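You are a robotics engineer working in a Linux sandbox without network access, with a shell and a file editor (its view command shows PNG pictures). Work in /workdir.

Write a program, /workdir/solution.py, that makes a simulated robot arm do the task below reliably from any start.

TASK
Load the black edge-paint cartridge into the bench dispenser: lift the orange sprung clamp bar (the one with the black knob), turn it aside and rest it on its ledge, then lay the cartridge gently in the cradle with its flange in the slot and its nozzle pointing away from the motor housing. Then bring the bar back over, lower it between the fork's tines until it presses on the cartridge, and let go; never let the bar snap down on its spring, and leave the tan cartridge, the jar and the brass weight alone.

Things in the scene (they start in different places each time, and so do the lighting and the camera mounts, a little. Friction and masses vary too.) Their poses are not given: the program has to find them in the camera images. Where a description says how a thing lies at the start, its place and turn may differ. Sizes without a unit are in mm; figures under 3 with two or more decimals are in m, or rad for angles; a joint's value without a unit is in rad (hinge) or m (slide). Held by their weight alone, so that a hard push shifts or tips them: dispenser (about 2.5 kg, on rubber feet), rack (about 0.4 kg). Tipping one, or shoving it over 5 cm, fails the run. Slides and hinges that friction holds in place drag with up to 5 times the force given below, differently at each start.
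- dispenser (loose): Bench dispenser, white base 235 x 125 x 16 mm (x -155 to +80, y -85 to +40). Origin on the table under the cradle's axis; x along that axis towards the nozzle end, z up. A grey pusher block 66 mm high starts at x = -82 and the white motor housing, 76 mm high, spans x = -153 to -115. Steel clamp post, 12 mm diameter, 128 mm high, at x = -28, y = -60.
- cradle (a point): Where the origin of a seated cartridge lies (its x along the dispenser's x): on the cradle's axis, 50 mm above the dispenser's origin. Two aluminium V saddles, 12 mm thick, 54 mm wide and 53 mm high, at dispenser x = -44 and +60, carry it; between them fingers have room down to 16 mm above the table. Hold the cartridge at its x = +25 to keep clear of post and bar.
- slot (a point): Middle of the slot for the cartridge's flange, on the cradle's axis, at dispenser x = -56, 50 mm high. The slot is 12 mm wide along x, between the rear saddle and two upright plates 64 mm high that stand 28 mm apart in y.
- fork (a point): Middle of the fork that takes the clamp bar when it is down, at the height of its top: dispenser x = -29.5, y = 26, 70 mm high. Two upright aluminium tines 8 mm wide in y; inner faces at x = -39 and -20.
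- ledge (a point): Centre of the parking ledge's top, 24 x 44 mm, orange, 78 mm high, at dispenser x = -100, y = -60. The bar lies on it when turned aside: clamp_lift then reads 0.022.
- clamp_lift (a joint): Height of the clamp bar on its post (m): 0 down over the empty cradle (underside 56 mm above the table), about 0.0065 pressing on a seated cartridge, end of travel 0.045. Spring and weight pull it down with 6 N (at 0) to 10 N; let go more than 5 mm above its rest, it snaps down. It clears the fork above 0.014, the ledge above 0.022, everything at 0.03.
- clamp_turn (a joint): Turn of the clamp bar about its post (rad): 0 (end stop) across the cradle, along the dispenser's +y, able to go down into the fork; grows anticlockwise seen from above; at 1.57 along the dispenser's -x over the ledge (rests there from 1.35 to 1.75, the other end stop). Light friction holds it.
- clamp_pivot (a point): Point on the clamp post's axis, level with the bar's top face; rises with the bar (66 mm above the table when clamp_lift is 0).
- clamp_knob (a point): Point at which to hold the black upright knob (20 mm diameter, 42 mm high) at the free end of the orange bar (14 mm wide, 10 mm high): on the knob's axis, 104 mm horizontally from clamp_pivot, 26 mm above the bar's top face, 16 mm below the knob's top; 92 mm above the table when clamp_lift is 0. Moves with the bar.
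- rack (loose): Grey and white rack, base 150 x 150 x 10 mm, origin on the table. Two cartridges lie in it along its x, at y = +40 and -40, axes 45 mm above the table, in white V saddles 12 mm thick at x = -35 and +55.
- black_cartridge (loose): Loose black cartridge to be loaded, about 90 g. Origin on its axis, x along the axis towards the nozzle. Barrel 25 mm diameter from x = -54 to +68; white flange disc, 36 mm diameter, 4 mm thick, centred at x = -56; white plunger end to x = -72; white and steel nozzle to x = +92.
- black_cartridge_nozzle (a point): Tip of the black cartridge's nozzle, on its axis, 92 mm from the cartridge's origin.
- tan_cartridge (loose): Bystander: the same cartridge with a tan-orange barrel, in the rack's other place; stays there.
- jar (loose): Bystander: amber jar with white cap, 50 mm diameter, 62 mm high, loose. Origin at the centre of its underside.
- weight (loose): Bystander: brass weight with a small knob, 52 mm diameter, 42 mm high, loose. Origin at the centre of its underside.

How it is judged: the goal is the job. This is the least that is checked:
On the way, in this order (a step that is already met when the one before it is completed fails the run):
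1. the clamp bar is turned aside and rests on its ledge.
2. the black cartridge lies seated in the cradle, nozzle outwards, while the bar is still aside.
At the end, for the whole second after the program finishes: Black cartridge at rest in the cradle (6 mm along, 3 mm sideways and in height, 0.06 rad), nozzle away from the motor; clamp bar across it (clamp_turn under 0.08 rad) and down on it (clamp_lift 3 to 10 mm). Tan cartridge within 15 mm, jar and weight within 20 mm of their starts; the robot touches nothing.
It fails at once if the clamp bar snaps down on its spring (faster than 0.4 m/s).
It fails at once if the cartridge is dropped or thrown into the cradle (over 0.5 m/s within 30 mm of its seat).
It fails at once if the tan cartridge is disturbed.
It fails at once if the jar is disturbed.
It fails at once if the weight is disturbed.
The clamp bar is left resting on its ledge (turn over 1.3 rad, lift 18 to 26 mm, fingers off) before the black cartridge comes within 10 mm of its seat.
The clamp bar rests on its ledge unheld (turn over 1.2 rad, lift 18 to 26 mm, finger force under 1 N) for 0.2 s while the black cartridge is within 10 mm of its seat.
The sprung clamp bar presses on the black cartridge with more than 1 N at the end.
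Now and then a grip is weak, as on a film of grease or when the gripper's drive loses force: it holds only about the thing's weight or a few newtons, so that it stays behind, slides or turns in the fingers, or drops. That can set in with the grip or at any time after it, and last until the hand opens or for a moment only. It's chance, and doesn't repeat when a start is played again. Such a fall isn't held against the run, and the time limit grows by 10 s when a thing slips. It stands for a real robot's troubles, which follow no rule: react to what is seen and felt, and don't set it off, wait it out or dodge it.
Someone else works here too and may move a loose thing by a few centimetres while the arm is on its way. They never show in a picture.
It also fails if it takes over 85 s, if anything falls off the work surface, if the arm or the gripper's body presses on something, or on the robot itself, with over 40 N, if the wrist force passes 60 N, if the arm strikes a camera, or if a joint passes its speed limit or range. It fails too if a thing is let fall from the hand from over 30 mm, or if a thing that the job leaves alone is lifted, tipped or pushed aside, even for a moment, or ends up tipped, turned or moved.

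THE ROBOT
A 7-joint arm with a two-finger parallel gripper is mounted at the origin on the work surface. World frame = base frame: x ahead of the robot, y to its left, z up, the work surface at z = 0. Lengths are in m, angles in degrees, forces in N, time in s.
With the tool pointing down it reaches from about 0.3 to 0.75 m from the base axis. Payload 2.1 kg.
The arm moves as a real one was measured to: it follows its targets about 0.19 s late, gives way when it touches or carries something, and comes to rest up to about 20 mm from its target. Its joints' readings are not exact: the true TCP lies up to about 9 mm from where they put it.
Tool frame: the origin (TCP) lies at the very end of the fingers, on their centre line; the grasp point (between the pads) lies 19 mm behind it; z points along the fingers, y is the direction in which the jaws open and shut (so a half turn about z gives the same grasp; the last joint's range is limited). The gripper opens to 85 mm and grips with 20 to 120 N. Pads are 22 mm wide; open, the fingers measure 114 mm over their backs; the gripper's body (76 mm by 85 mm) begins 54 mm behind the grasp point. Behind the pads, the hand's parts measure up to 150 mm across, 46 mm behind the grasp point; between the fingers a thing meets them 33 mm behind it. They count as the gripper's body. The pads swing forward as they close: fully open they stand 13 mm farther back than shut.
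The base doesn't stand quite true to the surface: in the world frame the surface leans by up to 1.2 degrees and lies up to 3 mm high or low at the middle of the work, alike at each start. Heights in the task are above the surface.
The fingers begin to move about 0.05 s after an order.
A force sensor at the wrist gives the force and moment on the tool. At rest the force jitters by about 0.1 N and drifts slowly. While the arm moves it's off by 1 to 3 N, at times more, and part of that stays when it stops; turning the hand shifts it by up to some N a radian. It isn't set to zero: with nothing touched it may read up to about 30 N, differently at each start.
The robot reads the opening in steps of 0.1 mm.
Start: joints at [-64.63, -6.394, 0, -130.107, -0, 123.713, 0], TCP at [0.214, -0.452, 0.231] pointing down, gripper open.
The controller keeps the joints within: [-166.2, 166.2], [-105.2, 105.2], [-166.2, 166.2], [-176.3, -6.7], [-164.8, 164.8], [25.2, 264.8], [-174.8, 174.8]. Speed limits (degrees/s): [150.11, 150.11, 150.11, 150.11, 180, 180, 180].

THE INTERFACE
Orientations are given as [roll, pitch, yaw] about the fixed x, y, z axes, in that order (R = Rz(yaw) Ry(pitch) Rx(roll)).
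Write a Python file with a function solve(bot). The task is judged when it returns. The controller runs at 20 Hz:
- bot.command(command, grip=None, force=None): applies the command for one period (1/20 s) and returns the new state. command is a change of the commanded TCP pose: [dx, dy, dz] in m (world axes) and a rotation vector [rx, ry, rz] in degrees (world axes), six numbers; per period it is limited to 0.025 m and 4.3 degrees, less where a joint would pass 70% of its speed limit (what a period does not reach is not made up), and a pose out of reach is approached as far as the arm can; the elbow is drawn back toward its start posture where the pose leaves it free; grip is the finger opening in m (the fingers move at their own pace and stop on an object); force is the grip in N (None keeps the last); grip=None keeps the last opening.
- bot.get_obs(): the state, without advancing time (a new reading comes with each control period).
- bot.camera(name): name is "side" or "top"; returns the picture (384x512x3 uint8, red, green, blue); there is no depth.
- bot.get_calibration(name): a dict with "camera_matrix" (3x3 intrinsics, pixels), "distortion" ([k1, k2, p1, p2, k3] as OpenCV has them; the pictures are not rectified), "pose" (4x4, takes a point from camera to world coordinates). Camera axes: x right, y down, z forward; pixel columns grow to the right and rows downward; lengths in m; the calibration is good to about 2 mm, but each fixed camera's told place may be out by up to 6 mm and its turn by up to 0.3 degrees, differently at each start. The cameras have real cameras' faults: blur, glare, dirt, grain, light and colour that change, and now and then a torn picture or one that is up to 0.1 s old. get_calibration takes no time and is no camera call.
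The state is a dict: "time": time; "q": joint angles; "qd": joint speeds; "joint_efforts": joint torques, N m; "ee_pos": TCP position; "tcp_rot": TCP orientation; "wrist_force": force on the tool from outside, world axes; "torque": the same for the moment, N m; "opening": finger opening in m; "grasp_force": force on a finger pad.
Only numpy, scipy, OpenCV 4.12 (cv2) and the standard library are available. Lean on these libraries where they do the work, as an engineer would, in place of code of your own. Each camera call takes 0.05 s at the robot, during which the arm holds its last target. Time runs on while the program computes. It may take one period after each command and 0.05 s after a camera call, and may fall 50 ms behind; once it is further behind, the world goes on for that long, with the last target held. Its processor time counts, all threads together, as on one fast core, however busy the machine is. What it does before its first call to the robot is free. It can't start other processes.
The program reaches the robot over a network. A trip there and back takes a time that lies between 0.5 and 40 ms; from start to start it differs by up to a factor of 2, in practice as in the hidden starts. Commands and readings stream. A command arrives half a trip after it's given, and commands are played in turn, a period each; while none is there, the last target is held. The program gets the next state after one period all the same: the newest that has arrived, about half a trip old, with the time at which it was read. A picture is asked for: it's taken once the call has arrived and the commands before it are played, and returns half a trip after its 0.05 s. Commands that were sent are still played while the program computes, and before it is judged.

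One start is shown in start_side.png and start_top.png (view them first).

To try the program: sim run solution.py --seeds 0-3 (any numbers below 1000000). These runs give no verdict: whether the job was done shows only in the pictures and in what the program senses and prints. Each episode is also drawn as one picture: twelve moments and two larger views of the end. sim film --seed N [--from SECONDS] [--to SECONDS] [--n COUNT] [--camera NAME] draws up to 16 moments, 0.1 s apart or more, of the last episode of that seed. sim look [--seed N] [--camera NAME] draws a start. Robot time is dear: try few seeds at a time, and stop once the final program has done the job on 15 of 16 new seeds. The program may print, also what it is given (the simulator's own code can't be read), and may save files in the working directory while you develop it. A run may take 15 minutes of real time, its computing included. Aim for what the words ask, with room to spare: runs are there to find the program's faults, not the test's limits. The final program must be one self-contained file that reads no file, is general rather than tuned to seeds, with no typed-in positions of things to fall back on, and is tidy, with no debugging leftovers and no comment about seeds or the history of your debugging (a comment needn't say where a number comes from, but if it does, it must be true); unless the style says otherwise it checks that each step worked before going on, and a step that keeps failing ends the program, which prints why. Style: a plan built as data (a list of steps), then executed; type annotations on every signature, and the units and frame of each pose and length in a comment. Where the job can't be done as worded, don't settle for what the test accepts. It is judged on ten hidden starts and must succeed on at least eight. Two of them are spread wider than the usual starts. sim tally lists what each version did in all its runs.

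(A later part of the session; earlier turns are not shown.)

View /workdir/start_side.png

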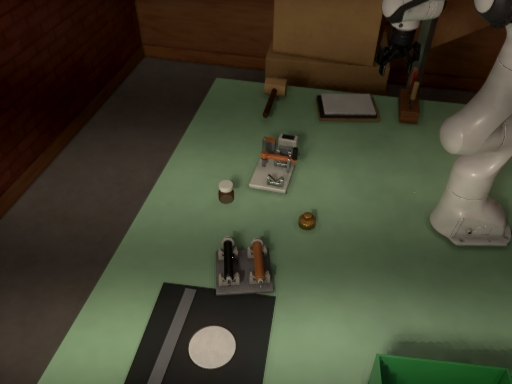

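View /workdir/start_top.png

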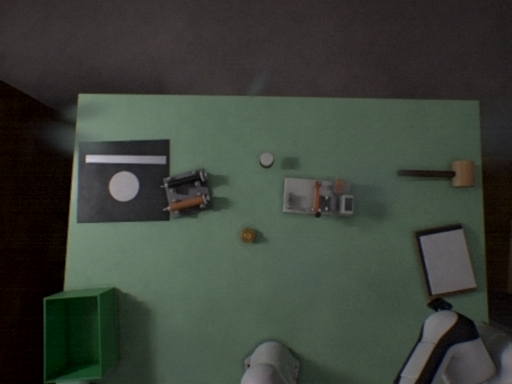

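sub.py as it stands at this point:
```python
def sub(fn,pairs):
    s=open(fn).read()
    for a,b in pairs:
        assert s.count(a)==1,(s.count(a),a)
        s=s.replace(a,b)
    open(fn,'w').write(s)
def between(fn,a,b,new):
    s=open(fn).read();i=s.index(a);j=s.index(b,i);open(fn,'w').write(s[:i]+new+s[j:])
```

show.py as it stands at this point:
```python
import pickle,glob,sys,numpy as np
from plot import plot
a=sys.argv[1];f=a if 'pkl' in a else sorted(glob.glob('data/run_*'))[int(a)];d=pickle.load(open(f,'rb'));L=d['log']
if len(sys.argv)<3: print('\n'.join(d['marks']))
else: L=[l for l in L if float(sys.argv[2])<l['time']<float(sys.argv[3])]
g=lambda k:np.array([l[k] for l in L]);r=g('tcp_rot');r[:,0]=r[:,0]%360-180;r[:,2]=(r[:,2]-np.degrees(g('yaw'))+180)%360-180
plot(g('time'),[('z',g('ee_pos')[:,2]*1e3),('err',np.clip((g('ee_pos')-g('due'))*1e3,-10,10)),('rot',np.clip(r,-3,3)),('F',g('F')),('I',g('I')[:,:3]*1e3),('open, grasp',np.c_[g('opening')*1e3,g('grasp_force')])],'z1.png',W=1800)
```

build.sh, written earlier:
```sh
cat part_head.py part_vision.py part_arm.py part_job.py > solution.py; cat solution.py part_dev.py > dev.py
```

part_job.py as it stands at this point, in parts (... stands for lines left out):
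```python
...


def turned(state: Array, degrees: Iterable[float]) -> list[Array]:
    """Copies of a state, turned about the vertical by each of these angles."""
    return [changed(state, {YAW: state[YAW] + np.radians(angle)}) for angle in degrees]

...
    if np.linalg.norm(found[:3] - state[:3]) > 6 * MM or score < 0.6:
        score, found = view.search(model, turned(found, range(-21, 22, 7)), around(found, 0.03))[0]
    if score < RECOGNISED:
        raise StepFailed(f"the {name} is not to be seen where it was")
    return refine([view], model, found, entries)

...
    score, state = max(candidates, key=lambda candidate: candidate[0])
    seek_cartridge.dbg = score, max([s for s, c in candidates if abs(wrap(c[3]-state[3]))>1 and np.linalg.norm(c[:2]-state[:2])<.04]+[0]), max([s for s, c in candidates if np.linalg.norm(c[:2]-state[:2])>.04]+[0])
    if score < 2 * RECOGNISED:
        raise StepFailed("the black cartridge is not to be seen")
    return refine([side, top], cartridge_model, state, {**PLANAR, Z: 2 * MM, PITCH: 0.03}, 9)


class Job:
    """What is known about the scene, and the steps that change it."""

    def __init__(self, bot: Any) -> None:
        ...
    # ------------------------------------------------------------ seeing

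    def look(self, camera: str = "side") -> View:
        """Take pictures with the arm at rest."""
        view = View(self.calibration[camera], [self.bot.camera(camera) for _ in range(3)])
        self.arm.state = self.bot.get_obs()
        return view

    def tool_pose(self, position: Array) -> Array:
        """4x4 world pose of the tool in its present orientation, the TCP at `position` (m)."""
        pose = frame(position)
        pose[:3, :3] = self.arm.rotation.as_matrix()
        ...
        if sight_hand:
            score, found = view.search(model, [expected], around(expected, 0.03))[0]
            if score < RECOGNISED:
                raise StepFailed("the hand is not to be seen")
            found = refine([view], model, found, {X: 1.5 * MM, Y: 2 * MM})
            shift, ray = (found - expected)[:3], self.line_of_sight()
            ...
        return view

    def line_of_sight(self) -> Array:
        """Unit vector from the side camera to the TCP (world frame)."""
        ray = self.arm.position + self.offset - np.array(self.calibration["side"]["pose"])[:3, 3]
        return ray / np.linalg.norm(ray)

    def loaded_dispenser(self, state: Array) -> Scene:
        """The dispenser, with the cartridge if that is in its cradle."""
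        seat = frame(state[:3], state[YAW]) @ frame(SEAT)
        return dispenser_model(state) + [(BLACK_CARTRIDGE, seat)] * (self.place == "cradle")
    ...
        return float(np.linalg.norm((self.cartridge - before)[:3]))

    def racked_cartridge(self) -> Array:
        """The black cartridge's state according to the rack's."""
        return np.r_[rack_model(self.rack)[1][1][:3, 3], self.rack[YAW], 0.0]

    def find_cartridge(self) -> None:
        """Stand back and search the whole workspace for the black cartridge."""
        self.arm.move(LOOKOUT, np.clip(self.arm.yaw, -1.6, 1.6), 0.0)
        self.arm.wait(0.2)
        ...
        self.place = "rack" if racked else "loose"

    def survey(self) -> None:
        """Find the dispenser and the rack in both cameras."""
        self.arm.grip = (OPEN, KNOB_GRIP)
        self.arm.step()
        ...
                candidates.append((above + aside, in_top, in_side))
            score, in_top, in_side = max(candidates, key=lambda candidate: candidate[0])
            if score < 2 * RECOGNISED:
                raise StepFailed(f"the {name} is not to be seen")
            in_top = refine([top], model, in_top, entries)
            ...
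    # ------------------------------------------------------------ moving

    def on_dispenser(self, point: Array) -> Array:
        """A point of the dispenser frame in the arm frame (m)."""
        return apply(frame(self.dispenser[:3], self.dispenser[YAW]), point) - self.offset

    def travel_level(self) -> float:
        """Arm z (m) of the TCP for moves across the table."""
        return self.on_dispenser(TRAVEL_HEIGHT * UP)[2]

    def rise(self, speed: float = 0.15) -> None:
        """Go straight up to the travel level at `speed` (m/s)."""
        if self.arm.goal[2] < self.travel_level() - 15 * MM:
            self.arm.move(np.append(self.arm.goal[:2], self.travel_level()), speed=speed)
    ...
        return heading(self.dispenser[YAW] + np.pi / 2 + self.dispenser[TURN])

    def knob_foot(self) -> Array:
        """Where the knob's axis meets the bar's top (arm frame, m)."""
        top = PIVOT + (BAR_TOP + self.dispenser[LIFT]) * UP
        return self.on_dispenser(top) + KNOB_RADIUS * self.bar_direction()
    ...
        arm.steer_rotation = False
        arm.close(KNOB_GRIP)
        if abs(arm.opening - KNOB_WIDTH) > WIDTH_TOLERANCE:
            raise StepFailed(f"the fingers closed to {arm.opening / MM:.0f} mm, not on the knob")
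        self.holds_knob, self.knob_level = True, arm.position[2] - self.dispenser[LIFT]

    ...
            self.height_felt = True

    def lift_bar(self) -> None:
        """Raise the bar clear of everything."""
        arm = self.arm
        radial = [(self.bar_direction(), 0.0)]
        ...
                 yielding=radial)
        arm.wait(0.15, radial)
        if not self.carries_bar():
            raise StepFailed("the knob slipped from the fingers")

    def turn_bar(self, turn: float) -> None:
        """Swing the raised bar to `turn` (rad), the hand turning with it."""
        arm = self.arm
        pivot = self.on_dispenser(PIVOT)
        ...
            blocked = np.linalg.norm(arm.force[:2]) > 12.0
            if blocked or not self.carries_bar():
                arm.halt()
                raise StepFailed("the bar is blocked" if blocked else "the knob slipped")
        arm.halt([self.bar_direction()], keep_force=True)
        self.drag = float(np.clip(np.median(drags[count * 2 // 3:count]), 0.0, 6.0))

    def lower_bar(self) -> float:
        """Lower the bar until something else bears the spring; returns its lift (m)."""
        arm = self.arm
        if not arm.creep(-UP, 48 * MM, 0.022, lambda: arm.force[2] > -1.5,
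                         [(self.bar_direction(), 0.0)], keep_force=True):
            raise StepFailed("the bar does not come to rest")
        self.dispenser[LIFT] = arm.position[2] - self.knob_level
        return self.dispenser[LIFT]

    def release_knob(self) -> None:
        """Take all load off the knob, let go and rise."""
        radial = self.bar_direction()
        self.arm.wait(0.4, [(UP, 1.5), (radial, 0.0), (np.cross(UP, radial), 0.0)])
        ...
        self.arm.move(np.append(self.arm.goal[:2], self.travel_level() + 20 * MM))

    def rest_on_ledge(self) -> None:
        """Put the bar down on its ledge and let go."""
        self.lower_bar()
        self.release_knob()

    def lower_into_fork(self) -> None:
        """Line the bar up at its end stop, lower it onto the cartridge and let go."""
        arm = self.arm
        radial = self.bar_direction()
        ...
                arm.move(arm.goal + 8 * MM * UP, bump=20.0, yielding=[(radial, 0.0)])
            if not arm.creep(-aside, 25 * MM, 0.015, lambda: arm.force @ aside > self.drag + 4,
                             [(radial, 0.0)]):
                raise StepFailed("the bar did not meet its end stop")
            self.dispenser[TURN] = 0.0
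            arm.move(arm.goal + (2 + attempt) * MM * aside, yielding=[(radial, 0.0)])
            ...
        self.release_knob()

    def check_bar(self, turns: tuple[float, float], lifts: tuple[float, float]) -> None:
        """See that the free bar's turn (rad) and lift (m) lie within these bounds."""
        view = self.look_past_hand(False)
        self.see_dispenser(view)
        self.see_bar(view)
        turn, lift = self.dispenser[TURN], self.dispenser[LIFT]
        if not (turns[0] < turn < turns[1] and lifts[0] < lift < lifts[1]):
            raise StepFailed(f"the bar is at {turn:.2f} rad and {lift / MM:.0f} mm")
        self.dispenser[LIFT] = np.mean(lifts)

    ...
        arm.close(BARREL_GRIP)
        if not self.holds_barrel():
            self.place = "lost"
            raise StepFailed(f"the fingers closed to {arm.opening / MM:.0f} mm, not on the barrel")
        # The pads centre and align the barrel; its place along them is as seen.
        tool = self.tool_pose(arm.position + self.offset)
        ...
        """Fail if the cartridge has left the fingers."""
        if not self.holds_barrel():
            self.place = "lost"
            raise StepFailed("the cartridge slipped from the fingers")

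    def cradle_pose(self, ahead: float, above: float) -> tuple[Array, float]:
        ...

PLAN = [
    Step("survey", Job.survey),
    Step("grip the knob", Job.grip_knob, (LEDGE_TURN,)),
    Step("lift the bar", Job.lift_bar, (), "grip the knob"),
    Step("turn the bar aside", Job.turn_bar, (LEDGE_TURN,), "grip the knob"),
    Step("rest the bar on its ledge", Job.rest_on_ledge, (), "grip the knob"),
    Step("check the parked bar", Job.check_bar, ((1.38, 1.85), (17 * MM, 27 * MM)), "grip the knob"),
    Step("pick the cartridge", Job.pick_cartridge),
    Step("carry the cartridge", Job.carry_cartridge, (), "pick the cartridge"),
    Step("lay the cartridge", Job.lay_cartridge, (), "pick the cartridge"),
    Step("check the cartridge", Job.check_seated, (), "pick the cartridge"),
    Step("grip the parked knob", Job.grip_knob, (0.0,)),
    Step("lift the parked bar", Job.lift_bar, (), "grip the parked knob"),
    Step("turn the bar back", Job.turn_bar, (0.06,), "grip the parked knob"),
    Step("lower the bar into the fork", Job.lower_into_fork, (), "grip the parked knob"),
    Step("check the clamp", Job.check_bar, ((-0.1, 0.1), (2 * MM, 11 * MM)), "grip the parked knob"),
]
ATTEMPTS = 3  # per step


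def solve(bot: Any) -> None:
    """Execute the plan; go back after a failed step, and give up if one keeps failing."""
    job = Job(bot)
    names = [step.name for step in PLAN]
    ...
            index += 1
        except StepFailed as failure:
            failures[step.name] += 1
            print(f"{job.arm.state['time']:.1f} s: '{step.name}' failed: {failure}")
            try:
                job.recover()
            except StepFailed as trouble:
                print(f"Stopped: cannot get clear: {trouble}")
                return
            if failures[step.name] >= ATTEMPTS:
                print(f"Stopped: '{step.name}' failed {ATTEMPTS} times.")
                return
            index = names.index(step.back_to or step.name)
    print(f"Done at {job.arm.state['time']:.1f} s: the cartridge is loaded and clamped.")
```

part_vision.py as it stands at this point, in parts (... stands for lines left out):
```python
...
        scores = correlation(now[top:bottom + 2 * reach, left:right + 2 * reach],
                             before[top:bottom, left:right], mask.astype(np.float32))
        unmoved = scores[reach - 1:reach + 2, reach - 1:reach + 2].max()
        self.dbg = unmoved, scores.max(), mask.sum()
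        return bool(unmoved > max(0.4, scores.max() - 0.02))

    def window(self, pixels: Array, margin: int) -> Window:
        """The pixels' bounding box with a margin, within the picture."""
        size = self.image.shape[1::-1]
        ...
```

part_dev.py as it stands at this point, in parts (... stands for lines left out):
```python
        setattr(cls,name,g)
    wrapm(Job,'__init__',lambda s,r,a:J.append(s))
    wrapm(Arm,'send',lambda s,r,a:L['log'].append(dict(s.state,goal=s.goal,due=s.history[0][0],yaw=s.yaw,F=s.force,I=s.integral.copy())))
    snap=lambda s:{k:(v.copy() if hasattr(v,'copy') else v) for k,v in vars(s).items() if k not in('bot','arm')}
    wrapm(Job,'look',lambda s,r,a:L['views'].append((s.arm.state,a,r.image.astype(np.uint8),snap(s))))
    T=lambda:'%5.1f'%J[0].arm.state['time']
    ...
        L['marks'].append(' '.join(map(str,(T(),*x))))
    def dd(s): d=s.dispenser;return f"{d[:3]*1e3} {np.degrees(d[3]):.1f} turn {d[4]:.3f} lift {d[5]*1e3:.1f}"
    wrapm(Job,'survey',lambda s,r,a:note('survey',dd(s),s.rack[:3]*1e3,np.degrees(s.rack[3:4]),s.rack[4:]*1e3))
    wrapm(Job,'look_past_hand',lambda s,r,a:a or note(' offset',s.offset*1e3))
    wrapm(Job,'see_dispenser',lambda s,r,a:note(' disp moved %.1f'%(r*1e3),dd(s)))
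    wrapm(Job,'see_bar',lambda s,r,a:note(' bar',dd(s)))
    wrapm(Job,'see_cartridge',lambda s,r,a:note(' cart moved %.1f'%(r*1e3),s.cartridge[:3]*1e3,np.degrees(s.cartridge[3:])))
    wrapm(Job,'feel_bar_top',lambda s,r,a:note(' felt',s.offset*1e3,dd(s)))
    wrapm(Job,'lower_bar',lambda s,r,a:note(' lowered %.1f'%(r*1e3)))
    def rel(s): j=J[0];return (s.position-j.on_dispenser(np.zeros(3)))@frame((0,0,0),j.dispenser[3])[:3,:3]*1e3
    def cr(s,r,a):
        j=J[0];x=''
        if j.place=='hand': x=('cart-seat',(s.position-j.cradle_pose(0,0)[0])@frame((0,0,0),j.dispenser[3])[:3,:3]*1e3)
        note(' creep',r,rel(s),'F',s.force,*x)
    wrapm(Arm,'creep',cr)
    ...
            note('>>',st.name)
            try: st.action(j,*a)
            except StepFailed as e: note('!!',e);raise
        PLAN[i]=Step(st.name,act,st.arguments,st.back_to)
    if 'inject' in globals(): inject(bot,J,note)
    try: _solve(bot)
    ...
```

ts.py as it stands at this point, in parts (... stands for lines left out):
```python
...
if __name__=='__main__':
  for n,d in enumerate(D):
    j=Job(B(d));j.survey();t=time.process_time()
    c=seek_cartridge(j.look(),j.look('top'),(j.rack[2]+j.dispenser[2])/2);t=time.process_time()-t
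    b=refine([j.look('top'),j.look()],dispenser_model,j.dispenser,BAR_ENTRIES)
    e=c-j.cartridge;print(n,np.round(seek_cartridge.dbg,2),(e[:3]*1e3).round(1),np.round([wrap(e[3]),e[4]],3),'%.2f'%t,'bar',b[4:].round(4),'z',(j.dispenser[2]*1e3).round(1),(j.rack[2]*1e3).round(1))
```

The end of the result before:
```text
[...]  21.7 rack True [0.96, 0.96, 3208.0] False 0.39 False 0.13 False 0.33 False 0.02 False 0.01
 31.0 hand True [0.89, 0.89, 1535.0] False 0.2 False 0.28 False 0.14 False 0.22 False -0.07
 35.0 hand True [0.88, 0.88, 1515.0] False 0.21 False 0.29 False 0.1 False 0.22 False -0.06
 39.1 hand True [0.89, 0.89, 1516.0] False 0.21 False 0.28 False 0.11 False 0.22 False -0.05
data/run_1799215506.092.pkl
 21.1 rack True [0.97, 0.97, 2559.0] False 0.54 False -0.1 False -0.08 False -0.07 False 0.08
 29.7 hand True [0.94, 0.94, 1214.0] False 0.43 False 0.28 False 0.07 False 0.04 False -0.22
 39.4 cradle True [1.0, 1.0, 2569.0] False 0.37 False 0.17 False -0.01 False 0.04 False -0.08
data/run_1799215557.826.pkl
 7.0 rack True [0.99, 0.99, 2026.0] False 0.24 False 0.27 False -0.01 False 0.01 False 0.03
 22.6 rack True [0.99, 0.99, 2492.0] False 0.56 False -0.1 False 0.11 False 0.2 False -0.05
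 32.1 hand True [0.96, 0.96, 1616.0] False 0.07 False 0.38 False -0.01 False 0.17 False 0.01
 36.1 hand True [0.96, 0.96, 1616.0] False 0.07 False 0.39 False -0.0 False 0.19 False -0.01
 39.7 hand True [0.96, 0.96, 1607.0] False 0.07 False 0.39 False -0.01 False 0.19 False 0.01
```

```bash
cd /workdir; cat > part_job.py <<'E'
# ---------------------------------------------------------------- finding things

WORKSPACE = np.array([[x, y, 0.0] for x in (0.25, 0.8) for y in (-0.5, 0.5)])  # world frame, m
PLANAR = {X: 1.5 * MM, Y: 1.5 * MM, YAW: 0.02}  # entries to fit, with their steps
BAR_ENTRIES = {TURN: 0.02, LIFT: 1.5 * MM}
RACK_ENTRIES = {**PLANAR, BLACK_X: 1.5 * MM, TAN_X: 1.5 * MM}
RECOGNISED = 0.45  # least correlation of a model with a picture


def around(point: Array, reach: float) -> Array:
    """Corners of a level square `reach` (m) to each side of a point (world frame, m)."""
    return point[:3] + reach * np.array([[-1, -1, 0], [-1, 1, 0], [1, -1, 0], [1, 1, 0]])


def turned(state: Array, degrees: Iterable[float]) -> list[Array]:
    """Copies of a state, turned about the vertical by each of these angles."""
    return [changed(state, {YAW: state[YAW] + np.radians(angle)}) for angle in degrees]


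def triangulate(side: View, top: View, in_side: Array, in_top: Array) -> Array:
    """Stereo point (world frame, m) from a point on each camera's ray; it lies on the side's."""
    rays = np.c_[in_side - side.pose[:3, 3], top.pose[:3, 3] - in_top]
    shares = np.linalg.lstsq(rays, top.pose[:3, 3] - side.pose[:3, 3], rcond=None)[0]
    return side.pose[:3, 3] + shares[0] * rays[:, 0]


def locate(side: View, top: View, model: Model, kinds: list[list[float]],
           entries: dict[int, float], name: str) -> tuple[Array, Array]:
    """Find a thing that stands on the table; `kinds` are the options for the model's own entries.

    Returns its state, and by how much the top camera misses its place (world frame, m).
    """
    guesses = [guess for kind in kinds
               for guess in turned(np.r_[WORKSPACE.mean(0), 0.0, kind], range(0, 360, 15))]
    candidates = []
    for _, rough in top.search(model, guesses, WORKSPACE, shrink=2)[:4]:
        above, in_top = top.search(model, turned(rough, (-6, 0, 6)), around(rough, 0.02))[0]
        aside, in_side = side.search(model, [in_top], around(in_top, 0.04))[0]
        candidates.append((above + aside, in_top, in_side))
    score, in_top, in_side = max(candidates, key=lambda candidate: candidate[0])
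    if score < 2 * RECOGNISED:
        raise StepFailed(f"the {name} is not to be seen")
    in_top = refine([top], model, in_top, entries)
    state = refine([side], model, in_side, entries)
    state[:3] = triangulate(side, top, state[:3], in_top[:3])
    return state, state[:3] - top.on_plane(top.project(in_top[None, :3])[0], state[Z])


def track(view: View, model: Model, state: Array, entries: dict[int, float],
          looks: Looks | None, name: str) -> Array:
    """Find a thing again, within some centimetres of `state` and at the same height."""
    score, found = view.search(model, [state], around(state, 0.07), looks=looks)[0]
    if np.linalg.norm(found[:3] - state[:3]) > 6 * MM or score < 0.75:
        guesses = turned(found, range(-24, 25, 6))
        score, found = view.search(model, guesses, around(found, 0.04), looks=looks)[0]
    if score < RECOGNISED:
        raise StepFailed(f"the {name} is not to be seen near where it was")
    return refine([view], model, found, entries)


def seek_cartridge(side: View, top: View, table: float, last_yaw: float) -> Array:
    """The state of the black cartridge, wherever it lies.

    `table` is the table's world z (m). Where the pictures hardly tell its two ends apart,
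    `last_yaw` (rad, world frame) decides.
    """
    guesses = turned(np.r_[WORKSPACE.mean(0)[:2], table + 30 * MM, 0, 0], range(0, 360, 12))
    candidates = []
    for _, rough in top.search(cartridge_model, guesses, WORKSPACE, shrink=2)[:8]:
        for flip in (0, 180):
            nearby = turned(rough, (flip - 5, flip, flip + 5))
            above, in_top = top.search(cartridge_model, nearby, around(rough, 0.03))[0]
            pixel = top.project(in_top[None, :3])[0]
            ray = [around(top.on_plane(pixel, table + z), 3 * MM) for z in (5 * MM, 70 * MM)]
            aside, in_side = side.search(cartridge_model, [in_top], np.vstack(ray))[0]
            state = np.r_[triangulate(side, top, in_side[:3], in_top[:3]), in_top[YAW:]]
            candidates.append((above + aside + 0.04 * np.cos(state[YAW] - last_yaw), state))
    score, state = max(candidates, key=lambda candidate: candidate[0])
    if score < 2.4 * RECOGNISED:
        raise StepFailed("the black cartridge is not to be seen")
    return refine([side, top], cartridge_model, state, {**PLANAR, Z: 2 * MM, PITCH: 0.03}, 9)


# ---------------------------------------------------------------- the job

LOOKOUT = np.array([0.33, 0.0, 0.26])  # arm frame, m: a TCP here is out of both cameras' way
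TRAVEL_HEIGHT = 155 * MM  # TCP above the table: clears the post, also with the cartridge
OPEN = 60 * MM            # finger opening around the knob or the barrel
KNOB_GRIP, BARREL_GRIP, LIGHT_GRIP = 60.0, 80.0, 20.0  # N
KNOB_WIDTH, BARREL_WIDTH = 18.5 * MM, 22.5 * MM  # openings as read with the pads pressed in
WIDTH_TOLERANCE = 4 * MM
KNOB_HOLD = 12 * MM       # TCP above the bar's top while it holds the knob
SWING_LIFT = 35 * MM      # clamp_lift for turning the bar
LEDGE_TURN, LEDGE_LIFT, CLAMPED_LIFT = 1.56, 22 * MM, 6.5 * MM
SPRING = 7.0              # N with which the bar pulls down, roughly
BARREL_RADIUS = 12.5 * MM
GRASP_ALONG = 24 * MM     # grasp point on the cartridge's x
GRASP_DEPTH = {"rack": 17 * MM, "loose": 10 * MM}  # TCP below the cartridge's axis
# From its seat (dispenser frame, m): here the flange clears the saddle but faces the plates.
PROBE_START = np.array([7.0, 0.0, 17.0]) * MM
FLANGE_PLAY = 3.5 * MM    # from the plates to about the slot's middle


class Job:
    """What is known about the scene, and the steps that change it."""

    def __init__(self, bot: Any) -> None:
        self.bot = bot
        self.arm = Arm(bot)
        self.calibration = {name: bot.get_calibration(name) for name in ("side", "top")}
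        self.dispenser = np.zeros(6)  # states, world frame
        self.rack = np.zeros(7)
        self.cartridge = np.zeros(5)
        self.first_views: dict[str, View] = {}
        self.first_scene: Scene = []
        self.dispenser_view: View | None = None  # shows the dispenser at its present place
        self.looks: dict[str, Looks] = {}
        # World minus arm coordinates of the TCP (m), near the dispenser and where it picks.
        self.offset = np.zeros(3)
        self.pick_offset = np.zeros(3)
        self.offset_felt = False      # whether touch has fixed `offset` along the line of sight
        self.place = "rack"           # of the cartridge: rack, hand, laid, seated, loose or lost
        self.held = np.eye(4)         # the held cartridge's pose in the tool frame
        self.holds_knob = False
        self.bar_known = True         # False after the bar may have got away
        self.knob_level = 0.0         # arm z of the TCP (m) at which the held bar has lift 0
        self.drag = 0.0               # N against the last turn of the bar

    # ------------------------------------------------------------ seeing

    def look(self, camera: str = "side") -> View:
        """Take pictures with the arm at rest."""
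        view = View(self.calibration[camera], [self.bot.camera(camera) for _ in range(3)])
        self.arm.state = self.bot.get_obs()
        return view

    def tool_pose(self, position: Array) -> Array:
        """4x4 world pose of the tool in its present orientation, the TCP at `position` (m)."""
        pose = frame(position)
        pose[:3, :3] = self.arm.rotation.as_matrix()
        return pose

    def hand_model(self, state: Array) -> Scene:
        """The gripper with its TCP at the state's place, and the cartridge if that is held."""
        pose = self.tool_pose(state[:3])
        load = [(BLACK_CARTRIDGE, pose @ self.held)] if self.place == "hand" else []
        return [(gripper(self.arm.opening), pose)] + load

    def line_of_sight(self) -> Array:
        """Unit vector from the side camera to the TCP (world frame)."""
        ray = self.arm.position - np.array(self.calibration["side"]["pose"])[:3, 3]
        return ray / np.linalg.norm(ray)

    def look_past_hand(self, offset: Array) -> View:
        """A side picture with the hand masked; `offset` is world minus arm coordinates (m)."""
        view, tcp = self.look(), self.arm.position + offset
        view.hide(self.hand_model(tcp) + [(WRIST, self.tool_pose(tcp))])
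        return view

    def sight_hand(self, offset: Array, reach: float) -> tuple[View, Array]:
        """As `look_past_hand`, and find the hand within `reach` (m) of where `offset` puts it.

        Also returns the correction of `offset` across the line of sight (m).
        """
        view = self.look()
        expected = np.append(self.arm.position + offset, 0.0)
        view.hide([(WRIST, self.tool_pose(expected[:3]))])
        score, found = view.search(self.hand_model, [expected], around(expected, reach))[0]
        if score < RECOGNISED:
            raise StepFailed("the hand is not to be seen")
        found = refine([view], self.hand_model, found, {X: 1.5 * MM, Y: 2 * MM})
        view.hide(self.hand_model(found))
        shift, ray = (found - expected)[:3], self.line_of_sight()
        return view, shift - ray * (shift @ ray)

    def seat(self) -> Array:
        """4x4 world pose of a seated cartridge."""
        return frame(self.dispenser[:3], self.dispenser[YAW]) @ frame(SEAT)

    def loaded_dispenser(self, state: Array) -> Scene:
        """The dispenser, with the cartridge if that is in its cradle."""
        scene = dispenser_model(state)
        if self.place in ("laid", "seated"):
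            scene.append((BLACK_CARTRIDGE, scene[0][1] @ frame(SEAT)))
        return scene

    def see_dispenser(self, view: View) -> None:
        """Follow the dispenser if it has been moved."""
        if not view.still_shows(self.dispenser_view, dispenser_model(self.dispenser)):
            self.dispenser = track(view, self.loaded_dispenser, self.dispenser, PLANAR,
                                   self.looks["dispenser"], "dispenser")
            self.dispenser_view = view

    def see_bar(self, view: View) -> None:
        """Measure the bar's turn and lift."""
        turns = np.unique(np.clip(self.dispenser[TURN] + np.arange(-3, 4) * 0.1, 0, 1.75))
        guesses = [changed(self.dispenser, {TURN: turn, LIFT: lift})
                   for turn in turns for lift in np.linspace(0, LEDGE_LIFT, 3)]
        best = view.search(self.loaded_dispenser, guesses, around(self.dispenser, 2 * MM))[0][1]
        best[:TURN] = self.dispenser[:TURN]
        best = refine([view], self.loaded_dispenser, best, {**PLANAR, **BAR_ENTRIES})
        self.dispenser[TURN:] = best[TURN:]

    def see_cartridge(self, view: View) -> None:
        """Measure the place of the cartridge that is to be picked."""
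        place, self.place = self.place, "lost"
        if place == "rack":
            self.rack = track(view, rack_model, self.rack, RACK_ENTRIES, self.looks["rack"], "rack")
            self.cartridge = self.racked_cartridge()
        else:
            self.cartridge = track(view, cartridge_model, self.cartridge, PLANAR, None, "cartridge")
        self.place = place

    def racked_cartridge(self) -> Array:
        """The black cartridge's state according to the rack's."""
        return np.r_[rack_model(self.rack)[1][1][:3, 3], self.rack[YAW], 0.0]

    def survey(self) -> None:
        """Find the dispenser and the rack in both cameras."""
        self.arm.grip = (OPEN, KNOB_GRIP)
        self.arm.step()
        top, side = self.look("top"), self.look("side")
        self.dispenser, first_miss = locate(side, top, dispenser_model, [[0, 0]], PLANAR,
                                            "dispenser")
        self.rack, second_miss = locate(side, top, rack_model, [[1, 0, 0], [-1, 0, 0]],
                                        RACK_ENTRIES, "rack")
        self.cartridge = self.racked_cartridge()
        # Shift the top camera so that it agrees with the side camera.
        self.calibration["top"] = {**self.calibration["top"],
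                                   "pose": frame((first_miss + second_miss) / 2) @ top.pose}
        self.looks = {"dispenser": side.looks(dispenser_model(self.dispenser)),
                      "rack": side.looks(rack_model(self.rack))}
        self.first_views, self.dispenser_view = {"side": side, "top": top}, side
        self.first_scene = dispenser_model(self.dispenser) + rack_model(self.rack)

    # ------------------------------------------------------------ moving

    def on_dispenser(self, point: Array) -> Array:
        """A point of the dispenser frame in the arm frame (m)."""
        return apply(frame(self.dispenser[:3], self.dispenser[YAW]), point) - self.offset

    def travel_level(self) -> float:
        """Arm z (m) of the TCP for moves across the table."""
        return self.on_dispenser(TRAVEL_HEIGHT * UP)[2]

    def rise(self, speed: float = 0.15) -> None:
        """Go straight up to the travel level at `speed` (m/s)."""
        if self.arm.goal[2] < self.travel_level() - 20 * MM:
            self.arm.move(np.append(self.arm.goal[:2], self.travel_level()), speed=speed)

    def travel(self, point: Array, yaw: float, tilt: float = 0.0) -> None:
        """Go to the travel level above a point (arm frame, m), unless the TCP is about there."""
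        self.rise()
        arm, goal = self.arm, np.append(point[:2], self.travel_level())
        if (np.linalg.norm((goal - arm.goal)[:2]) > 5 * MM
                or np.hypot(yaw - arm.yaw, tilt - arm.tilt) > 0.03):
            arm.move(goal, yaw, tilt)

    def descend(self, hover: View, scene: Scene, offset: Array, goal: Array, yaw: float,
                tilt: float = 0.0) -> bool:
        """Go down to `goal` (arm frame, m); True if a touch ended the way early.

        Fails if the scene has been moved since the `hover` picture.
        """
        arm = self.arm
        self.travel(goal, yaw, tilt)
        arm.tare()
        touched = arm.move(goal, yaw, tilt, speed=0.08, bump=20.0, stop=lambda: arm.force[2] > 3.0)
        if not self.look_past_hand(offset).still_shows(hover, scene):
            raise StepFailed("things were moved while the hand came down")
        return touched

    def feel_height(self, expected: float) -> float:
        """Touch down with the fingertips; returns how far above `expected` (arm z, m) that was."""
        arm = self.arm
        arm.tare()
        if not arm.creep(-UP, 35 * MM, 0.018, lambda: arm.force[2] > 2.0):
            raise StepFailed("the fingertips met nothing")
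        return arm.position[2] + pad_setback(arm.opening) - expected

    def along_sight(self, height: float) -> Array:
        """The shift (m) along the side camera's line of sight that rises by `height` (m)."""
        ray = self.line_of_sight()
        return ray * height / ray[2]

    def wrist_yaw(self, yaw: float, stations: Sequence[tuple[Array, float]]) -> float:
        """The nearest tool yaw, equal to `yaw` up to half turns, that suits the last joint.

        Each station is a place to be reached (arm frame, m) and the turn (rad) made by then.
        """
        def cost(option: float) -> float:
            joint = max(abs(np.arctan2(place[1], place[0]) - option - turn)
                        for place, turn in stations)
            return abs(option - self.arm.yaw) + 100 * max(0.0, joint - 2.5)

        return min(wrap(yaw) + np.pi * np.arange(-2, 3), key=cost)

    # ------------------------------------------------------------ the clamp bar

    def bar_direction(self) -> Array:
        """Unit vector from the post to the knob (world and arm frame)."""
        return heading(self.dispenser[YAW] + np.pi / 2 + self.dispenser[TURN])

    def knob_foot(self) -> Array:
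        """Where the knob's axis meets the bar's top (arm frame, m)."""
        top = PIVOT + (BAR_TOP + self.dispenser[LIFT]) * UP
        return self.on_dispenser(top) + KNOB_RADIUS * self.bar_direction()

    def knob_yaw(self, final_turn: float) -> float:
        """Tool yaw (arm frame) with the jaws along the bar, fit to turn it to `final_turn`."""
        foot, turn = self.knob_foot(), self.dispenser[TURN]
        return self.wrist_yaw(self.dispenser[YAW] + turn, [(foot, 0), (foot, final_turn - turn)])

    def on_knob(self) -> bool:
        """Whether the fingers stand a knob's width apart."""
        return abs(self.arm.opening - KNOB_WIDTH) < WIDTH_TOLERANCE

    def carries_bar(self) -> bool:
        """Whether the fingers are on the knob and bear the raised bar's spring."""
        return self.on_knob() and self.arm.force[2] < -5.0

    def learn_from_knob(self) -> None:
        """The jaws centre the TCP on the knob along the bar: correct the offset by that."""
        radial = self.bar_direction()
        self.offset = self.offset + radial * ((self.knob_foot() - self.arm.position) @ radial)

    def grip_knob(self, final_turn: float) -> None:
        """Take the knob, ready to turn the bar to `final_turn` (rad)."""
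        arm = self.arm
        arm.grip = (OPEN, KNOB_GRIP)
        self.travel(self.knob_foot(), self.knob_yaw(final_turn))
        if self.offset_felt:
            view = self.look_past_hand(self.offset)
        else:
            arm.settle(3 * MM)
            view, correction = self.sight_hand(self.offset, 0.03)
            self.offset = self.offset + correction
        self.see_dispenser(view)
        if not self.bar_known:
            self.see_bar(view)
        if self.descend(view, dispenser_model(self.dispenser), self.offset,
                        self.knob_foot() + KNOB_HOLD * UP, self.knob_yaw(final_turn)):
            self.bar_known = False
            if arm.position[2] > self.knob_foot()[2] + KNOB_HOLD + 12 * MM:
                raise StepFailed("a finger came down on the knob")
        if not (self.offset_felt and self.bar_known):
            excess = self.feel_height(self.knob_foot()[2])
            if self.offset_felt:
                self.dispenser[LIFT] = np.clip(self.dispenser[LIFT] + excess, 0.0, LEDGE_LIFT)
            else:
                self.offset = self.offset - self.along_sight(excess)
            self.offset_felt = self.bar_known = True
            arm.move(self.knob_foot() + KNOB_HOLD * UP, speed=0.05)
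        arm.settle(2 * MM, 0.6)
        arm.tare()
        arm.steer_rotation = False
        arm.close(KNOB_GRIP)
        if not self.on_knob():
            self.offset_felt = self.offset_felt and self.dispenser[LIFT] > 0
            self.bar_known = False
            raise StepFailed(f"the fingers closed to {arm.opening / MM:.0f} mm, not on the knob")
        self.holds_knob = True
        self.knob_level = arm.position[2] - self.dispenser[LIFT]
        self.learn_from_knob()

    def lift_bar(self) -> None:
        """Raise the bar clear of everything."""
        arm, start = self.arm, self.arm.position[2]
        radial = [(self.bar_direction(), 0.0)]
        arm.lean(SPRING * UP)
        arm.move(np.append(arm.goal[:2], self.knob_level + SWING_LIFT), speed=0.035, bump=20.0,
                 stop=lambda: arm.position[2] > start + 6 * MM and arm.force[2] > -4.0,
                 yielding=radial)
        arm.wait(0.15, radial)
        if not self.carries_bar():
            raise StepFailed("the knob slipped in the fingers")

    def turn_bar(self, turn: float) -> None:
        """Swing the raised bar to `turn` (rad), the hand turning with it."""
        arm = self.arm
        pivot = self.on_dispenser(PIVOT)
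        start, yaw, first = arm.goal - pivot, arm.yaw, self.dispenser[TURN]
        count = int((abs(turn - first) / 0.7 + 0.4) / PERIOD)
        angles = deque([0.0] * LAG, LAG)
        drags = []
        for index in range(count + LAG):
            angles.append(ease((index + 1) / count) * (turn - first))
            self.dispenser[TURN] = first + angles[0]
            radial = self.bar_direction()
            arm.step(pivot + apply(frame((0, 0, 0), angles[-1]), start), yaw + angles[-1],
                     yielding=[(radial, 0.0)])
            drags.append(np.sign(first - turn) * arm.force @ np.cross(UP, radial))
            blocked = np.linalg.norm(arm.force[:2]) > 12.0
            if blocked or not self.carries_bar():
                arm.halt()
                raise StepFailed("the bar is blocked" if blocked else "the knob slipped")
        arm.halt([self.bar_direction()], keep_force=True)
        self.drag = float(np.clip(np.median(drags[count * 2 // 3:count]), 0.0, 6.0))
        self.learn_from_knob()

    def lower_bar(self) -> float:
        """Lower the bar until something else bears the spring; returns its lift (m)."""
        arm = self.arm
        if not arm.creep(-UP, 48 * MM, 0.022, lambda: arm.force[2] > -1.5,
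                         [(self.bar_direction(), 0.0)], keep_force=True):
            raise StepFailed("the bar does not come to rest")
        self.dispenser[LIFT] = np.clip(arm.position[2] - self.knob_level, 0.0, LEDGE_LIFT)
        return self.dispenser[LIFT]

    def release_knob(self) -> None:
        """Take all load off the knob, let go and rise."""
        arm, radial = self.arm, self.bar_direction()
        arm.wait(0.4, [(UP, 1.5), (radial, 0.0), (np.cross(UP, radial), 0.0)])
        arm.open(OPEN)
        self.holds_knob = False
        arm.move(np.append(arm.goal[:2], self.travel_level() + 20 * MM))

    def rest_on_ledge(self) -> None:
        """Put the bar down on its ledge and let go."""
        self.lower_bar()
        self.release_knob()

    def lower_into_fork(self) -> None:
        """Line the bar up at its end stop, lower it onto the cartridge and let go."""
        arm = self.arm
        aside = np.cross(UP, self.bar_direction())
        radial = [(self.bar_direction(), 0.0)]
        for clearance in (2 * MM, 3.5 * MM):  # of the knob from the end stop
            if not arm.creep(-aside, 25 * MM, 0.015, lambda: arm.force @ aside > self.drag + 4,
                             radial):
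                raise StepFailed("the bar did not meet its end stop")
            self.dispenser[TURN] = 0.0
            arm.move(arm.goal + clearance * aside, yielding=radial)
            if self.lower_bar() < CLAMPED_LIFT + 4 * MM or not self.on_knob():
                break
            if clearance < 3 * MM:  # it may stand on a tine
                arm.lean(SPRING * UP)
                arm.move(arm.goal + 8 * MM * UP, bump=20.0, yielding=radial)
        self.release_knob()

    def check_bar(self, turns: tuple[float, float], lifts: tuple[float, float]) -> None:
        """See that the free bar's turn (rad) and lift (m) lie within these bounds."""
        view = self.look_past_hand(self.offset)
        self.see_dispenser(view)
        self.see_bar(view)
        turn, lift = self.dispenser[TURN], self.dispenser[LIFT]
        self.bar_known = turns[0] < turn < turns[1] and lifts[0] < lift < lifts[1]
        if not self.bar_known:
            raise StepFailed(f"the bar is at {turn:.2f} rad and {lift / MM:.0f} mm")
        self.dispenser[LIFT] = np.mean(lifts)

    # ------------------------------------------------------------ the cartridge

    def find_cartridge(self) -> None:
        """Stand back and search the whole workspace for the black cartridge."""
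        self.arm.move(LOOKOUT, np.clip(self.arm.yaw, -1.6, 1.6), 0.0)
        views = {name: self.look(name) for name in ("side", "top")}
        self.see_dispenser(views["side"])
        for name, view in views.items():
            view.erase_clutter(self.first_views[name], self.first_scene)
        self.cartridge = seek_cartridge(views["side"], views["top"],
                                        (self.dispenser[Z] + self.rack[Z]) / 2, self.cartridge[YAW])

        def near(pose: Array, tolerance: float) -> bool:
            miss = np.linalg.inv(pose) @ cartridge_model(self.cartridge)[0][1]
            return np.linalg.norm(miss[:3, 3]) < tolerance and miss[0, 0] > np.cos(0.1)

        self.place = "loose"
        if near(rack_model(self.rack)[1][1], 15 * MM):
            self.place = "rack"
        elif near(self.seat(), 10 * MM) and self.lies_seated(list(views.values())):
            self.place = "seated"

    def on_cartridge(self, height: float) -> Array:
        """The point `height` (m) above the lying cartridge's grasp point (arm frame, m)."""
        pose = cartridge_model(self.cartridge)[0][1]
        return apply(pose, np.array([GRASP_ALONG, 0.0, height])) - self.pick_offset

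    def pick_angles(self) -> tuple[float, float]:
        """Tool yaw and tilt (rad, arm frame) with the jaws across the lying cartridge."""
        turn = wrap(self.dispenser[YAW] - self.cartridge[YAW])
        yaw = self.wrist_yaw(self.cartridge[YAW],
                             [(self.on_cartridge(0.0), 0.0), (self.on_dispenser(SEAT), turn)])
        return yaw, np.clip(self.cartridge[PITCH], -0.4, 0.4) * np.cos(yaw - self.cartridge[YAW])

    def require_barrel(self, complaint: str) -> None:
        """Fail unless the fingers stand a barrel's width apart."""
        if abs(self.arm.opening - BARREL_WIDTH) > WIDTH_TOLERANCE:
            self.place = "lost"
            raise StepFailed(complaint)

    def pick_cartridge(self) -> None:
        """Feel the top of the black cartridge's barrel, grasp it and lift it."""
        arm = self.arm
        arm.grip = (OPEN, BARREL_GRIP)
        self.pick_offset = self.offset
        self.travel(self.on_cartridge(0.0), *self.pick_angles())
        arm.settle(3 * MM)
        view, correction = self.sight_hand(self.pick_offset, 0.025)
        self.pick_offset = self.pick_offset + correction
        self.see_cartridge(view)
        scene = rack_model(self.rack) if self.place == "rack" else cartridge_model(self.cartridge)
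        arm.grip = (0.0, LIGHT_GRIP)
        self.descend(view, scene, self.pick_offset, self.on_cartridge(BARREL_RADIUS + 12 * MM),
                     *self.pick_angles())
        place, self.place = self.place, "lost"
        excess = self.feel_height(self.on_cartridge(BARREL_RADIUS)[2])
        self.pick_offset = self.pick_offset - self.along_sight(excess)
        arm.step(arm.goal + 3 * MM * UP)
        arm.open(OPEN)
        if arm.move(self.on_cartridge(-GRASP_DEPTH[place]), speed=0.04,
                    stop=lambda: arm.force[2] > 2.5):
            if arm.position[2] > self.on_cartridge(-8 * MM)[2]:
                raise StepFailed("a finger came down on something beside the cartridge")
        arm.settle(1.5 * MM, 0.6)
        arm.close(BARREL_GRIP)
        self.require_barrel(f"the fingers closed to {arm.opening / MM:.0f} mm, not on the barrel")
        # The pads centre and align the barrel; along them it lies as seen and felt.
        seen = (np.linalg.inv(self.tool_pose(arm.position + self.pick_offset))
                @ cartridge_model(self.cartridge)[0][1])
        forward = np.sign(seen[0, 0])
        self.held = np.diag([forward, -forward, -1.0, 1.0])
        self.held[:3, 3] = seen[0, 3], 0.0, seen[2, 3]
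        self.place = "hand"
        self.rise(0.1)
        self.require_barrel("the cartridge slipped from the fingers")

    def cradle_pose(self, shift: Array) -> tuple[Array, float]:
        """TCP (arm frame, m) and tool yaw that hold the cartridge `shift` from its seat
        (dispenser frame, m)."""
        nozzle_yaw = self.arm.yaw + np.arctan2(0.0, self.held[0, 0])
        yaw = self.arm.yaw + wrap(self.dispenser[YAW] - nozzle_yaw)
        return self.on_dispenser(SEAT + shift) - orientation(yaw, 0.0).apply(self.held[:3, 3]), yaw

    def carry_cartridge(self) -> None:
        """Bring the cartridge over the cradle and down to just above it."""
        arm = self.arm
        self.travel(*self.cradle_pose(PROBE_START))
        self.cartridge[YAW] = self.dispenser[YAW]
        arm.settle(3 * MM)
        self.require_barrel("the cartridge slipped from the fingers")
        view, correction = self.sight_hand(self.offset, 0.008)
        sideways = np.cross(UP, self.line_of_sight())
        self.offset = self.offset + sideways * (correction @ sideways) / (sideways @ sideways)
        self.see_dispenser(view)
        if self.descend(view, dispenser_model(self.dispenser), self.offset,
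                        *self.cradle_pose(PROBE_START)):
            self.level_cartridge()
        self.require_barrel("the cartridge slipped from the fingers")

    def level_cartridge(self) -> None:
        """It touched early, so it hangs askew: let the saddles level it in a light grip."""
        arm = self.arm
        goal, _ = self.cradle_pose(PROBE_START)
        arm.grip = (0.0, LIGHT_GRIP)
        depth = arm.position[2] - goal[2] + PROBE_START[2] - 4 * MM
        arm.creep(-UP, max(depth, 0.0), 0.025, lambda: arm.force[2] > 10.0)
        arm.grip = (0.0, BARREL_GRIP)
        arm.move(goal, speed=0.04, bump=15.0)

    def lay_cartridge(self) -> None:
        """Feel for the slot's plates with the flange, lower it into the slot and let go."""
        arm = self.arm
        ahead = heading(self.dispenser[YAW])
        across = [(np.cross(UP, ahead), 0.0)]
        arm.tare()
        arm.creep(-ahead, 24 * MM, 0.012, lambda: arm.force @ ahead > 2.5)
        arm.move(arm.goal + FLANGE_PLAY * ahead, bump=15.0)
        arm.creep(-UP, PROBE_START[2] + 6 * MM, 0.015, lambda: arm.force[2] > 3.5, across)
        arm.wait(0.3, across + [(UP, 2.0)])
        self.require_barrel("the cartridge slipped from the fingers")
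        arm.open(OPEN)
        self.place = "laid"
        self.rise()

    def lies_seated(self, views: Sequence[View]) -> bool:
        """Whether the pictures show the cartridge in its seat."""
        dispenser, seat = dispenser_model(self.dispenser), self.seat()
        front = np.array([60 * MM, 0.0, 0.0])  # it pivots on the front saddle; seat frame

        def model(state: Array) -> Scene:
            pose = frame(front + state[:3], state[YAW], state[PITCH]) @ frame(-front)
            return dispenser + [(BLACK_CARTRIDGE, seat @ pose)]

        start = np.r_[seat[:3, 3], self.dispenser[YAW], 0.0]
        score, _ = views[0].search(cartridge_model, [start], around(start, 3 * MM))[0]
        state = refine(views, model, np.zeros(5), {**PLANAR, PITCH: 0.02})
        print("seat", round(score, 2), state / MM)
        return (score > RECOGNISED and abs(state[X]) < 6 * MM and abs(state[Y]) < 3 * MM
                and max(abs(state[YAW]), abs(state[PITCH])) < 0.045)

    def check_seated(self) -> None:
        """From above the parked knob, see that the cartridge lies in its seat."""
        self.travel(self.knob_foot(), self.knob_yaw(0.0))
        view = self.look_past_hand(self.offset)
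        self.see_dispenser(view)
        self.place = "seated" if self.lies_seated([view]) else "lost"
        if self.place == "lost":
            raise StepFailed("the cartridge does not look seated")

    def recover(self) -> None:
        """After a failed step: put the bar down if it is held, and get clear."""
        if self.holds_knob:
            self.bar_known = False
            if self.on_knob():
                self.lower_bar()
            self.release_knob()
        self.arm.steer_rotation = True
        if self.place != "hand" and self.arm.opening > KNOB_WIDTH - WIDTH_TOLERANCE:
            self.arm.open(OPEN)
        self.rise()


# ---------------------------------------------------------------- the plan

@dataclass(frozen=True)
class Step:
    """One step of the plan; its action raises StepFailed if it does not have its effect."""
    name: str
    action: Callable[..., None]         # a method of Job
    arguments: tuple = ()
    back_to: str | None = None          # where to go on after a failure; by default this step
    if_cartridge: tuple[str, ...] = ()  # if given, needed only with the cartridge in such a place


PARKED = (1.38, 1.85), (17 * MM, 27 * MM)   # bounds on clamp_turn (rad) and clamp_lift (m) as seen
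CLAMPED = (-0.1, 0.08), (2 * MM, 11 * MM)
OPENING, LOADING, CLOSING = "grip the knob", "find the cartridge", "grip the parked knob"
PLAN = [
    Step("survey", Job.survey),
    Step(OPENING, Job.grip_knob, (LEDGE_TURN,)),
    Step("lift the bar", Job.lift_bar, (), OPENING),
    Step("turn the bar aside", Job.turn_bar, (LEDGE_TURN,), OPENING),
    Step("rest the bar on its ledge", Job.rest_on_ledge, (), OPENING),
    Step("check the parked bar", Job.check_bar, PARKED, OPENING),
    Step(LOADING, Job.find_cartridge, (), LOADING, ("lost",)),
    Step("pick the cartridge", Job.pick_cartridge, (), LOADING, ("rack", "loose")),
    Step("carry the cartridge", Job.carry_cartridge, (), LOADING, ("hand",)),
    Step("lay the cartridge", Job.lay_cartridge, (), LOADING, ("hand",)),
    Step("check the cartridge", Job.check_seated, (), LOADING, ("laid",)),
    Step(CLOSING, Job.grip_knob, (0.0,)),
    Step("lift the parked bar", Job.lift_bar, (), CLOSING),
    Step("turn the bar back", Job.turn_bar, (0.06,), CLOSING),
    Step("lower the bar into the fork", Job.lower_into_fork, (), CLOSING),
    Step("check the clamp", Job.check_bar, CLAMPED, CLOSING),
]
ATTEMPTS = 3  # per step


def solve(bot: Any) -> None:
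    """Execute the plan; go back after a failed step, and give up if one keeps failing."""
    job = Job(bot)
    names = [step.name for step in PLAN]
    failures: Counter[str] = Counter()
    index = 0
    while index < len(PLAN):
        step = PLAN[index]
        try:
            if not step.if_cartridge or job.place in step.if_cartridge:
                step.action(job, *step.arguments)
            index += 1
        except StepFailed as failure:
            failures[step.name] += 1
            print(f"{job.arm.state['time']:.1f} s: '{step.name}' failed: {failure}")
            try:
                job.recover()
            except StepFailed as trouble:
                print(f"Stopped: cannot get clear: {trouble}")
                return
            if failures[step.name] >= ATTEMPTS:
                print(f"Stopped: '{step.name}' failed {ATTEMPTS} times.")
                return
            index = names.index(step.back_to or step.name)
    print(f"Done at {job.arm.state['time']:.1f} s: the cartridge is loaded and clamped.")
E
python3 - <<'E'
from sub import *
sub('part_vision.py',[("        self.dbg = unmoved, scores.max(), mask.sum()\n",""),
("    def window(self",'''    def erase_clutter(self, earlier: View, scene: Scene) -> None:
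        """Paint over with the table's colour what was already dark in the earlier picture,
        apart from the scene that it showed."""
        brightness = earlier.image.mean(2)
        dark = (brightness < 0.55 * np.percentile(brightness, 70)).astype(np.uint8)
        clutter = (cv2.dilate(dark, RIM) > 0) & ~self.cover(scene)
        self.image[clutter] = np.median(self.image[~clutter][::7], 0)

    def window(self''')])
sub('part_dev.py',[
("wrapm(Job,'look_past_hand',lambda s,r,a:a or note(' offset',s.offset*1e3))","wrapm(Job,'sight_hand',lambda s,r,a:note(' offset',a[0]*1e3,'corr',r[1]*1e3))"),
("note(' disp moved %.1f'%(r*1e3),dd(s))","s.dispenser_view is a[0] and note(' disp MOVED',dd(s))"),
("' cart moved %.1f'%(r*1e3),","' cart',"),
("    wrapm(Job,'feel_bar_top',lambda s,r,a:note(' felt',s.offset*1e3,dd(s)))","    wrapm(Job,'feel_height',lambda s,r,a:note(' felt %.1f'%(r*1e3)))\n    wrapm(Job,'descend',lambda s,r,a:r and note(' TOUCHED'))\n    wrapm(Job,'learn_from_knob',lambda s,r,a:note(' offset',s.offset*1e3,'drag %.1f'%s.drag))\n    wrapm(Job,'find_cartridge',lambda s,r,a:note(' found',s.place,s.cartridge[:3]*1e3,np.degrees(s.cartridge[3:])))"),
("j.cradle_pose(0,0)","j.cradle_pose(np.zeros(3))"),
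("st.back_to)","st.back_to,st.if_cartridge)"),
("not in('bot','arm')","not in('bot','arm','first_views','first_scene','dispenser_view','looks')"),
])
sub('ts.py',[("    c=seek_cartridge(j.look(),j.look('top'),(j.rack[2]+j.dispenser[2])/2)","    a,b=j.look(),j.look('top');a.erase_clutter(j.first_views['side'],j.first_scene);b.erase_clutter(j.first_views['top'],j.first_scene)\n    c=seek_cartridge(a,b,(j.rack[2]+j.dispenser[2])/2,j.rack[3])"),("np.round(seek_cartridge.dbg,2),","")])
E
sh build.sh; OMP_NUM_THREADS=1 python3 ts.py;  sim run dev.py --seeds 5;sim run dev.py --seeds 12; for i in -2 -1; do python3 show.py $i; done
```

```text
seed 5: ran (50.9 s, 2.74 s of it while the program computed)
  peaks (forces smoothed over 0.04 s; joint_speed as a share of its limit): {'wrist_N': 10.34, 'joint_speed': 0.52}
  printed:
    seat 0.77 [ -1.2  -1.7   0.  -14.7 -21.6]
    Done at 49.2 s: the cartridge is loaded and clamped.
    data/run_1799216001.433.pkl
seed 5 drawn, picture: /workdir/pics/film_21_5.png
1 run
seed 12: ran (52.08 s, 2.61 s of it while the program computed)
  peaks (forces smoothed over 0.04 s; joint_speed as a share of its limit): {'wrist_N': 11.3, 'joint_speed': 0.59}
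  printed:
    seat 0.77 [ -1.   -1.1   0.  -12.9  -2.8]
    Done at 50.4 s: the cartridge is loaded and clamped.
    data/run_1799216066.794.pkl
seed 12 drawn, picture: /workdir/pics/film_22_12.png
1 run
  0.0 >> survey
  0.5 >> grip the knob
  4.8  offset [0. 0. 0.] corr [ 4.7  3.3 -3.7]
  8.2  creep True [-28.1  43.4  62.4] F [-2.2  0.1  5.1]
  8.2  felt 2.2
 10.0  closed 18.2 [-28.4  42.1  78.7] F [-0.2  0.1  2. ] 58.57086718082428
 10.0  offset [ 3.2  0.9 -5.9] drag 0.0
 10.0 >> lift the bar
 11.4 >> turn the bar aside
 14.3  offset [ 4.3  5.3 -5.9] drag 0.6
 14.3 >> rest the bar on its ledge
 15.1  creep True [-132.   -57.4  101.4] F [-5.4  1.6  0.5]
 15.1  lowered 22.0
 16.6 >> check the parked bar
 16.8  bar [558.  -97.6  -7.9] 77.3 turn 1.601 lift 23.6
 16.8 >> pick the cartridge
 19.3  offset [ 4.3  5.3 -5.9] corr [-6.5 -2.8  2.1]
 19.3  cart [421.7 257.1  43.8] [53.3  0. ]
 22.9  creep True [342.5 195.3  58. ] F [-1.  -0.6  2.9]
 22.9  felt -3.9
 25.4  closed 22.7 [339.1 194.3  28.1] F [-0.4  0.1  0.4] 78.29742193222046
 26.9 >> carry the cartridge
 29.2  offset [ 4.3  5.3 -5.9] corr [-0.6 -2.   2.6]
 31.3 >> lay the cartridge
 32.6  creep True [25.1 -0.  49. ] F [ 0.1  2.8 -0.1] cart-seat [ 0.7 -0.  16.6]
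 34.5  creep True [28.6 -0.4 33.3] F [-1.1  0.6  4. ] cart-seat [ 4.1 -0.4  0.9]
 36.2 >> check the cartridge
 38.4 >> grip the parked knob
 41.1  closed 18.3 [-132.3  -63.1   99. ] F [0.3 0.5 0.6] 58.876503109931946
 41.1  offset [ 3.4  5.5 -5.9] drag 0.6
 41.1 >> lift the parked bar
 41.8 >> turn the bar back
 44.6  offset [ 2.9  5.6 -5.9] drag 0.0
 44.6 >> lower the bar into the fork
 45.5  creep True [-29.1  44.1 113.3] F [-0.2 -4.2 -9. ]
 47.4  creep True [-31.3  44.5  82.9] F [-3.6 -0.2  0.9]
 47.4  lowered 5.9
 49.0 >> check the clamp
 49.2  bar [558.  -97.6  -7.9] 77.3 turn 0.011 lift 7.5
  0.0 >> survey
  0.5 >> grip the knob
  4.8  offset [0. 0. 0.] corr [ 7.3  2.8 -2.7]
  8.6  creep True [-28.7  43.1  54.5] F [-4.4  0.8  7.7]
  8.6  felt -5.7
 10.1  closed 18.2 [-28.9  42.4  79.5] F [-1.7  0.1  2.8] 58.49542558193207
 10.1  offset [ 4.7 11.   3.1] drag 0.0
 10.1 >> lift the bar
 11.5 >> turn the bar aside
 14.4  offset [ 5.3 12.9  3.1] drag 0.0
 14.4 >> rest the bar on its ledge
 15.2  creep True [-132.   -58.5  102.1] F [-3.2  0.1  2.1]
 15.2  lowered 22.0
 16.7 >> check the parked bar
 16.9  bar [ 587.4 -132.4    1. ] 71.6 turn 1.588 lift 22.1
 16.9 >> pick the cartridge
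 19.7  offset [ 5.3 12.9  3.1] corr [-7.3 -2.5  1.8]
 19.7  cart [426.2 300.3  49.5] [85.5  0. ]
 23.1  creep True [388.4 288.4  58.1] F [-1.5 -2.1  8.7]
 23.1  felt -1.0
 25.6  closed 22.9 [387.3 288.3  28.2] F [-0.1 -0.  -0.4] 78.29155325889587
 27.1 >> carry the cartridge
 29.6  offset [ 5.3 12.9  3.1] corr [-2.7  0.1 -0.9]
 31.5  TOUCHED
 32.3  creep True [32.1  0.6 49.7] F [-2.4  1.5 10.6] cart-seat [ 8.1  0.6 17.3]
 32.6 >> lay the cartridge
 34.4  creep True [17.8  0.6 45.5] F [ 2.7  2.  -4.9] cart-seat [-6.3  0.6 13.1]
 35.9  creep True [20.  -3.5 42.2] F [-2.5 -0.4  3.8] cart-seat [-4.  -3.5  9.8]
 37.5 >> check the cartridge
 39.7 >> grip the parked knob
 42.3  closed 18.3 [-133.3  -62.    99.6] F [-0.3  0.7  0.9] 59.09373164176941
 42.3  offset [ 3.1 13.6  3.1] drag 0.0
 42.3 >> lift the parked bar
 43.1 >> turn the bar back
 45.9  offset [ 4.7 13.2  3.1] drag 2.0
 45.9 >> lower the bar into the fork
 46.7  creep True [-30.7  44.  114. ] F [-1.2 -6.  -8.7]
 48.5  creep True [-32.4  44.   84. ] F [-3.3 -1.6  0.7]
 48.5  lowered 6.4
 50.1 >> check the clamp
 50.4  bar [ 587.4 -132.4    1. ] 71.6 turn 0.028 lift 4.0
Traceback (most recent call last):
  File "/workdir/ts.py", line 14, in <module>
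    c=seek_cartridge(a,b,(j.rack[2]+j.dispenser[2])/2,j.rack[3]);t=time.process_time()-t
  File "/workdir/solution.py", line 760, in seek_cartridge
    raise StepFailed("the black cartridge is not to be seen")
solution.StepFailed: the black cartridge is not to be seen
```

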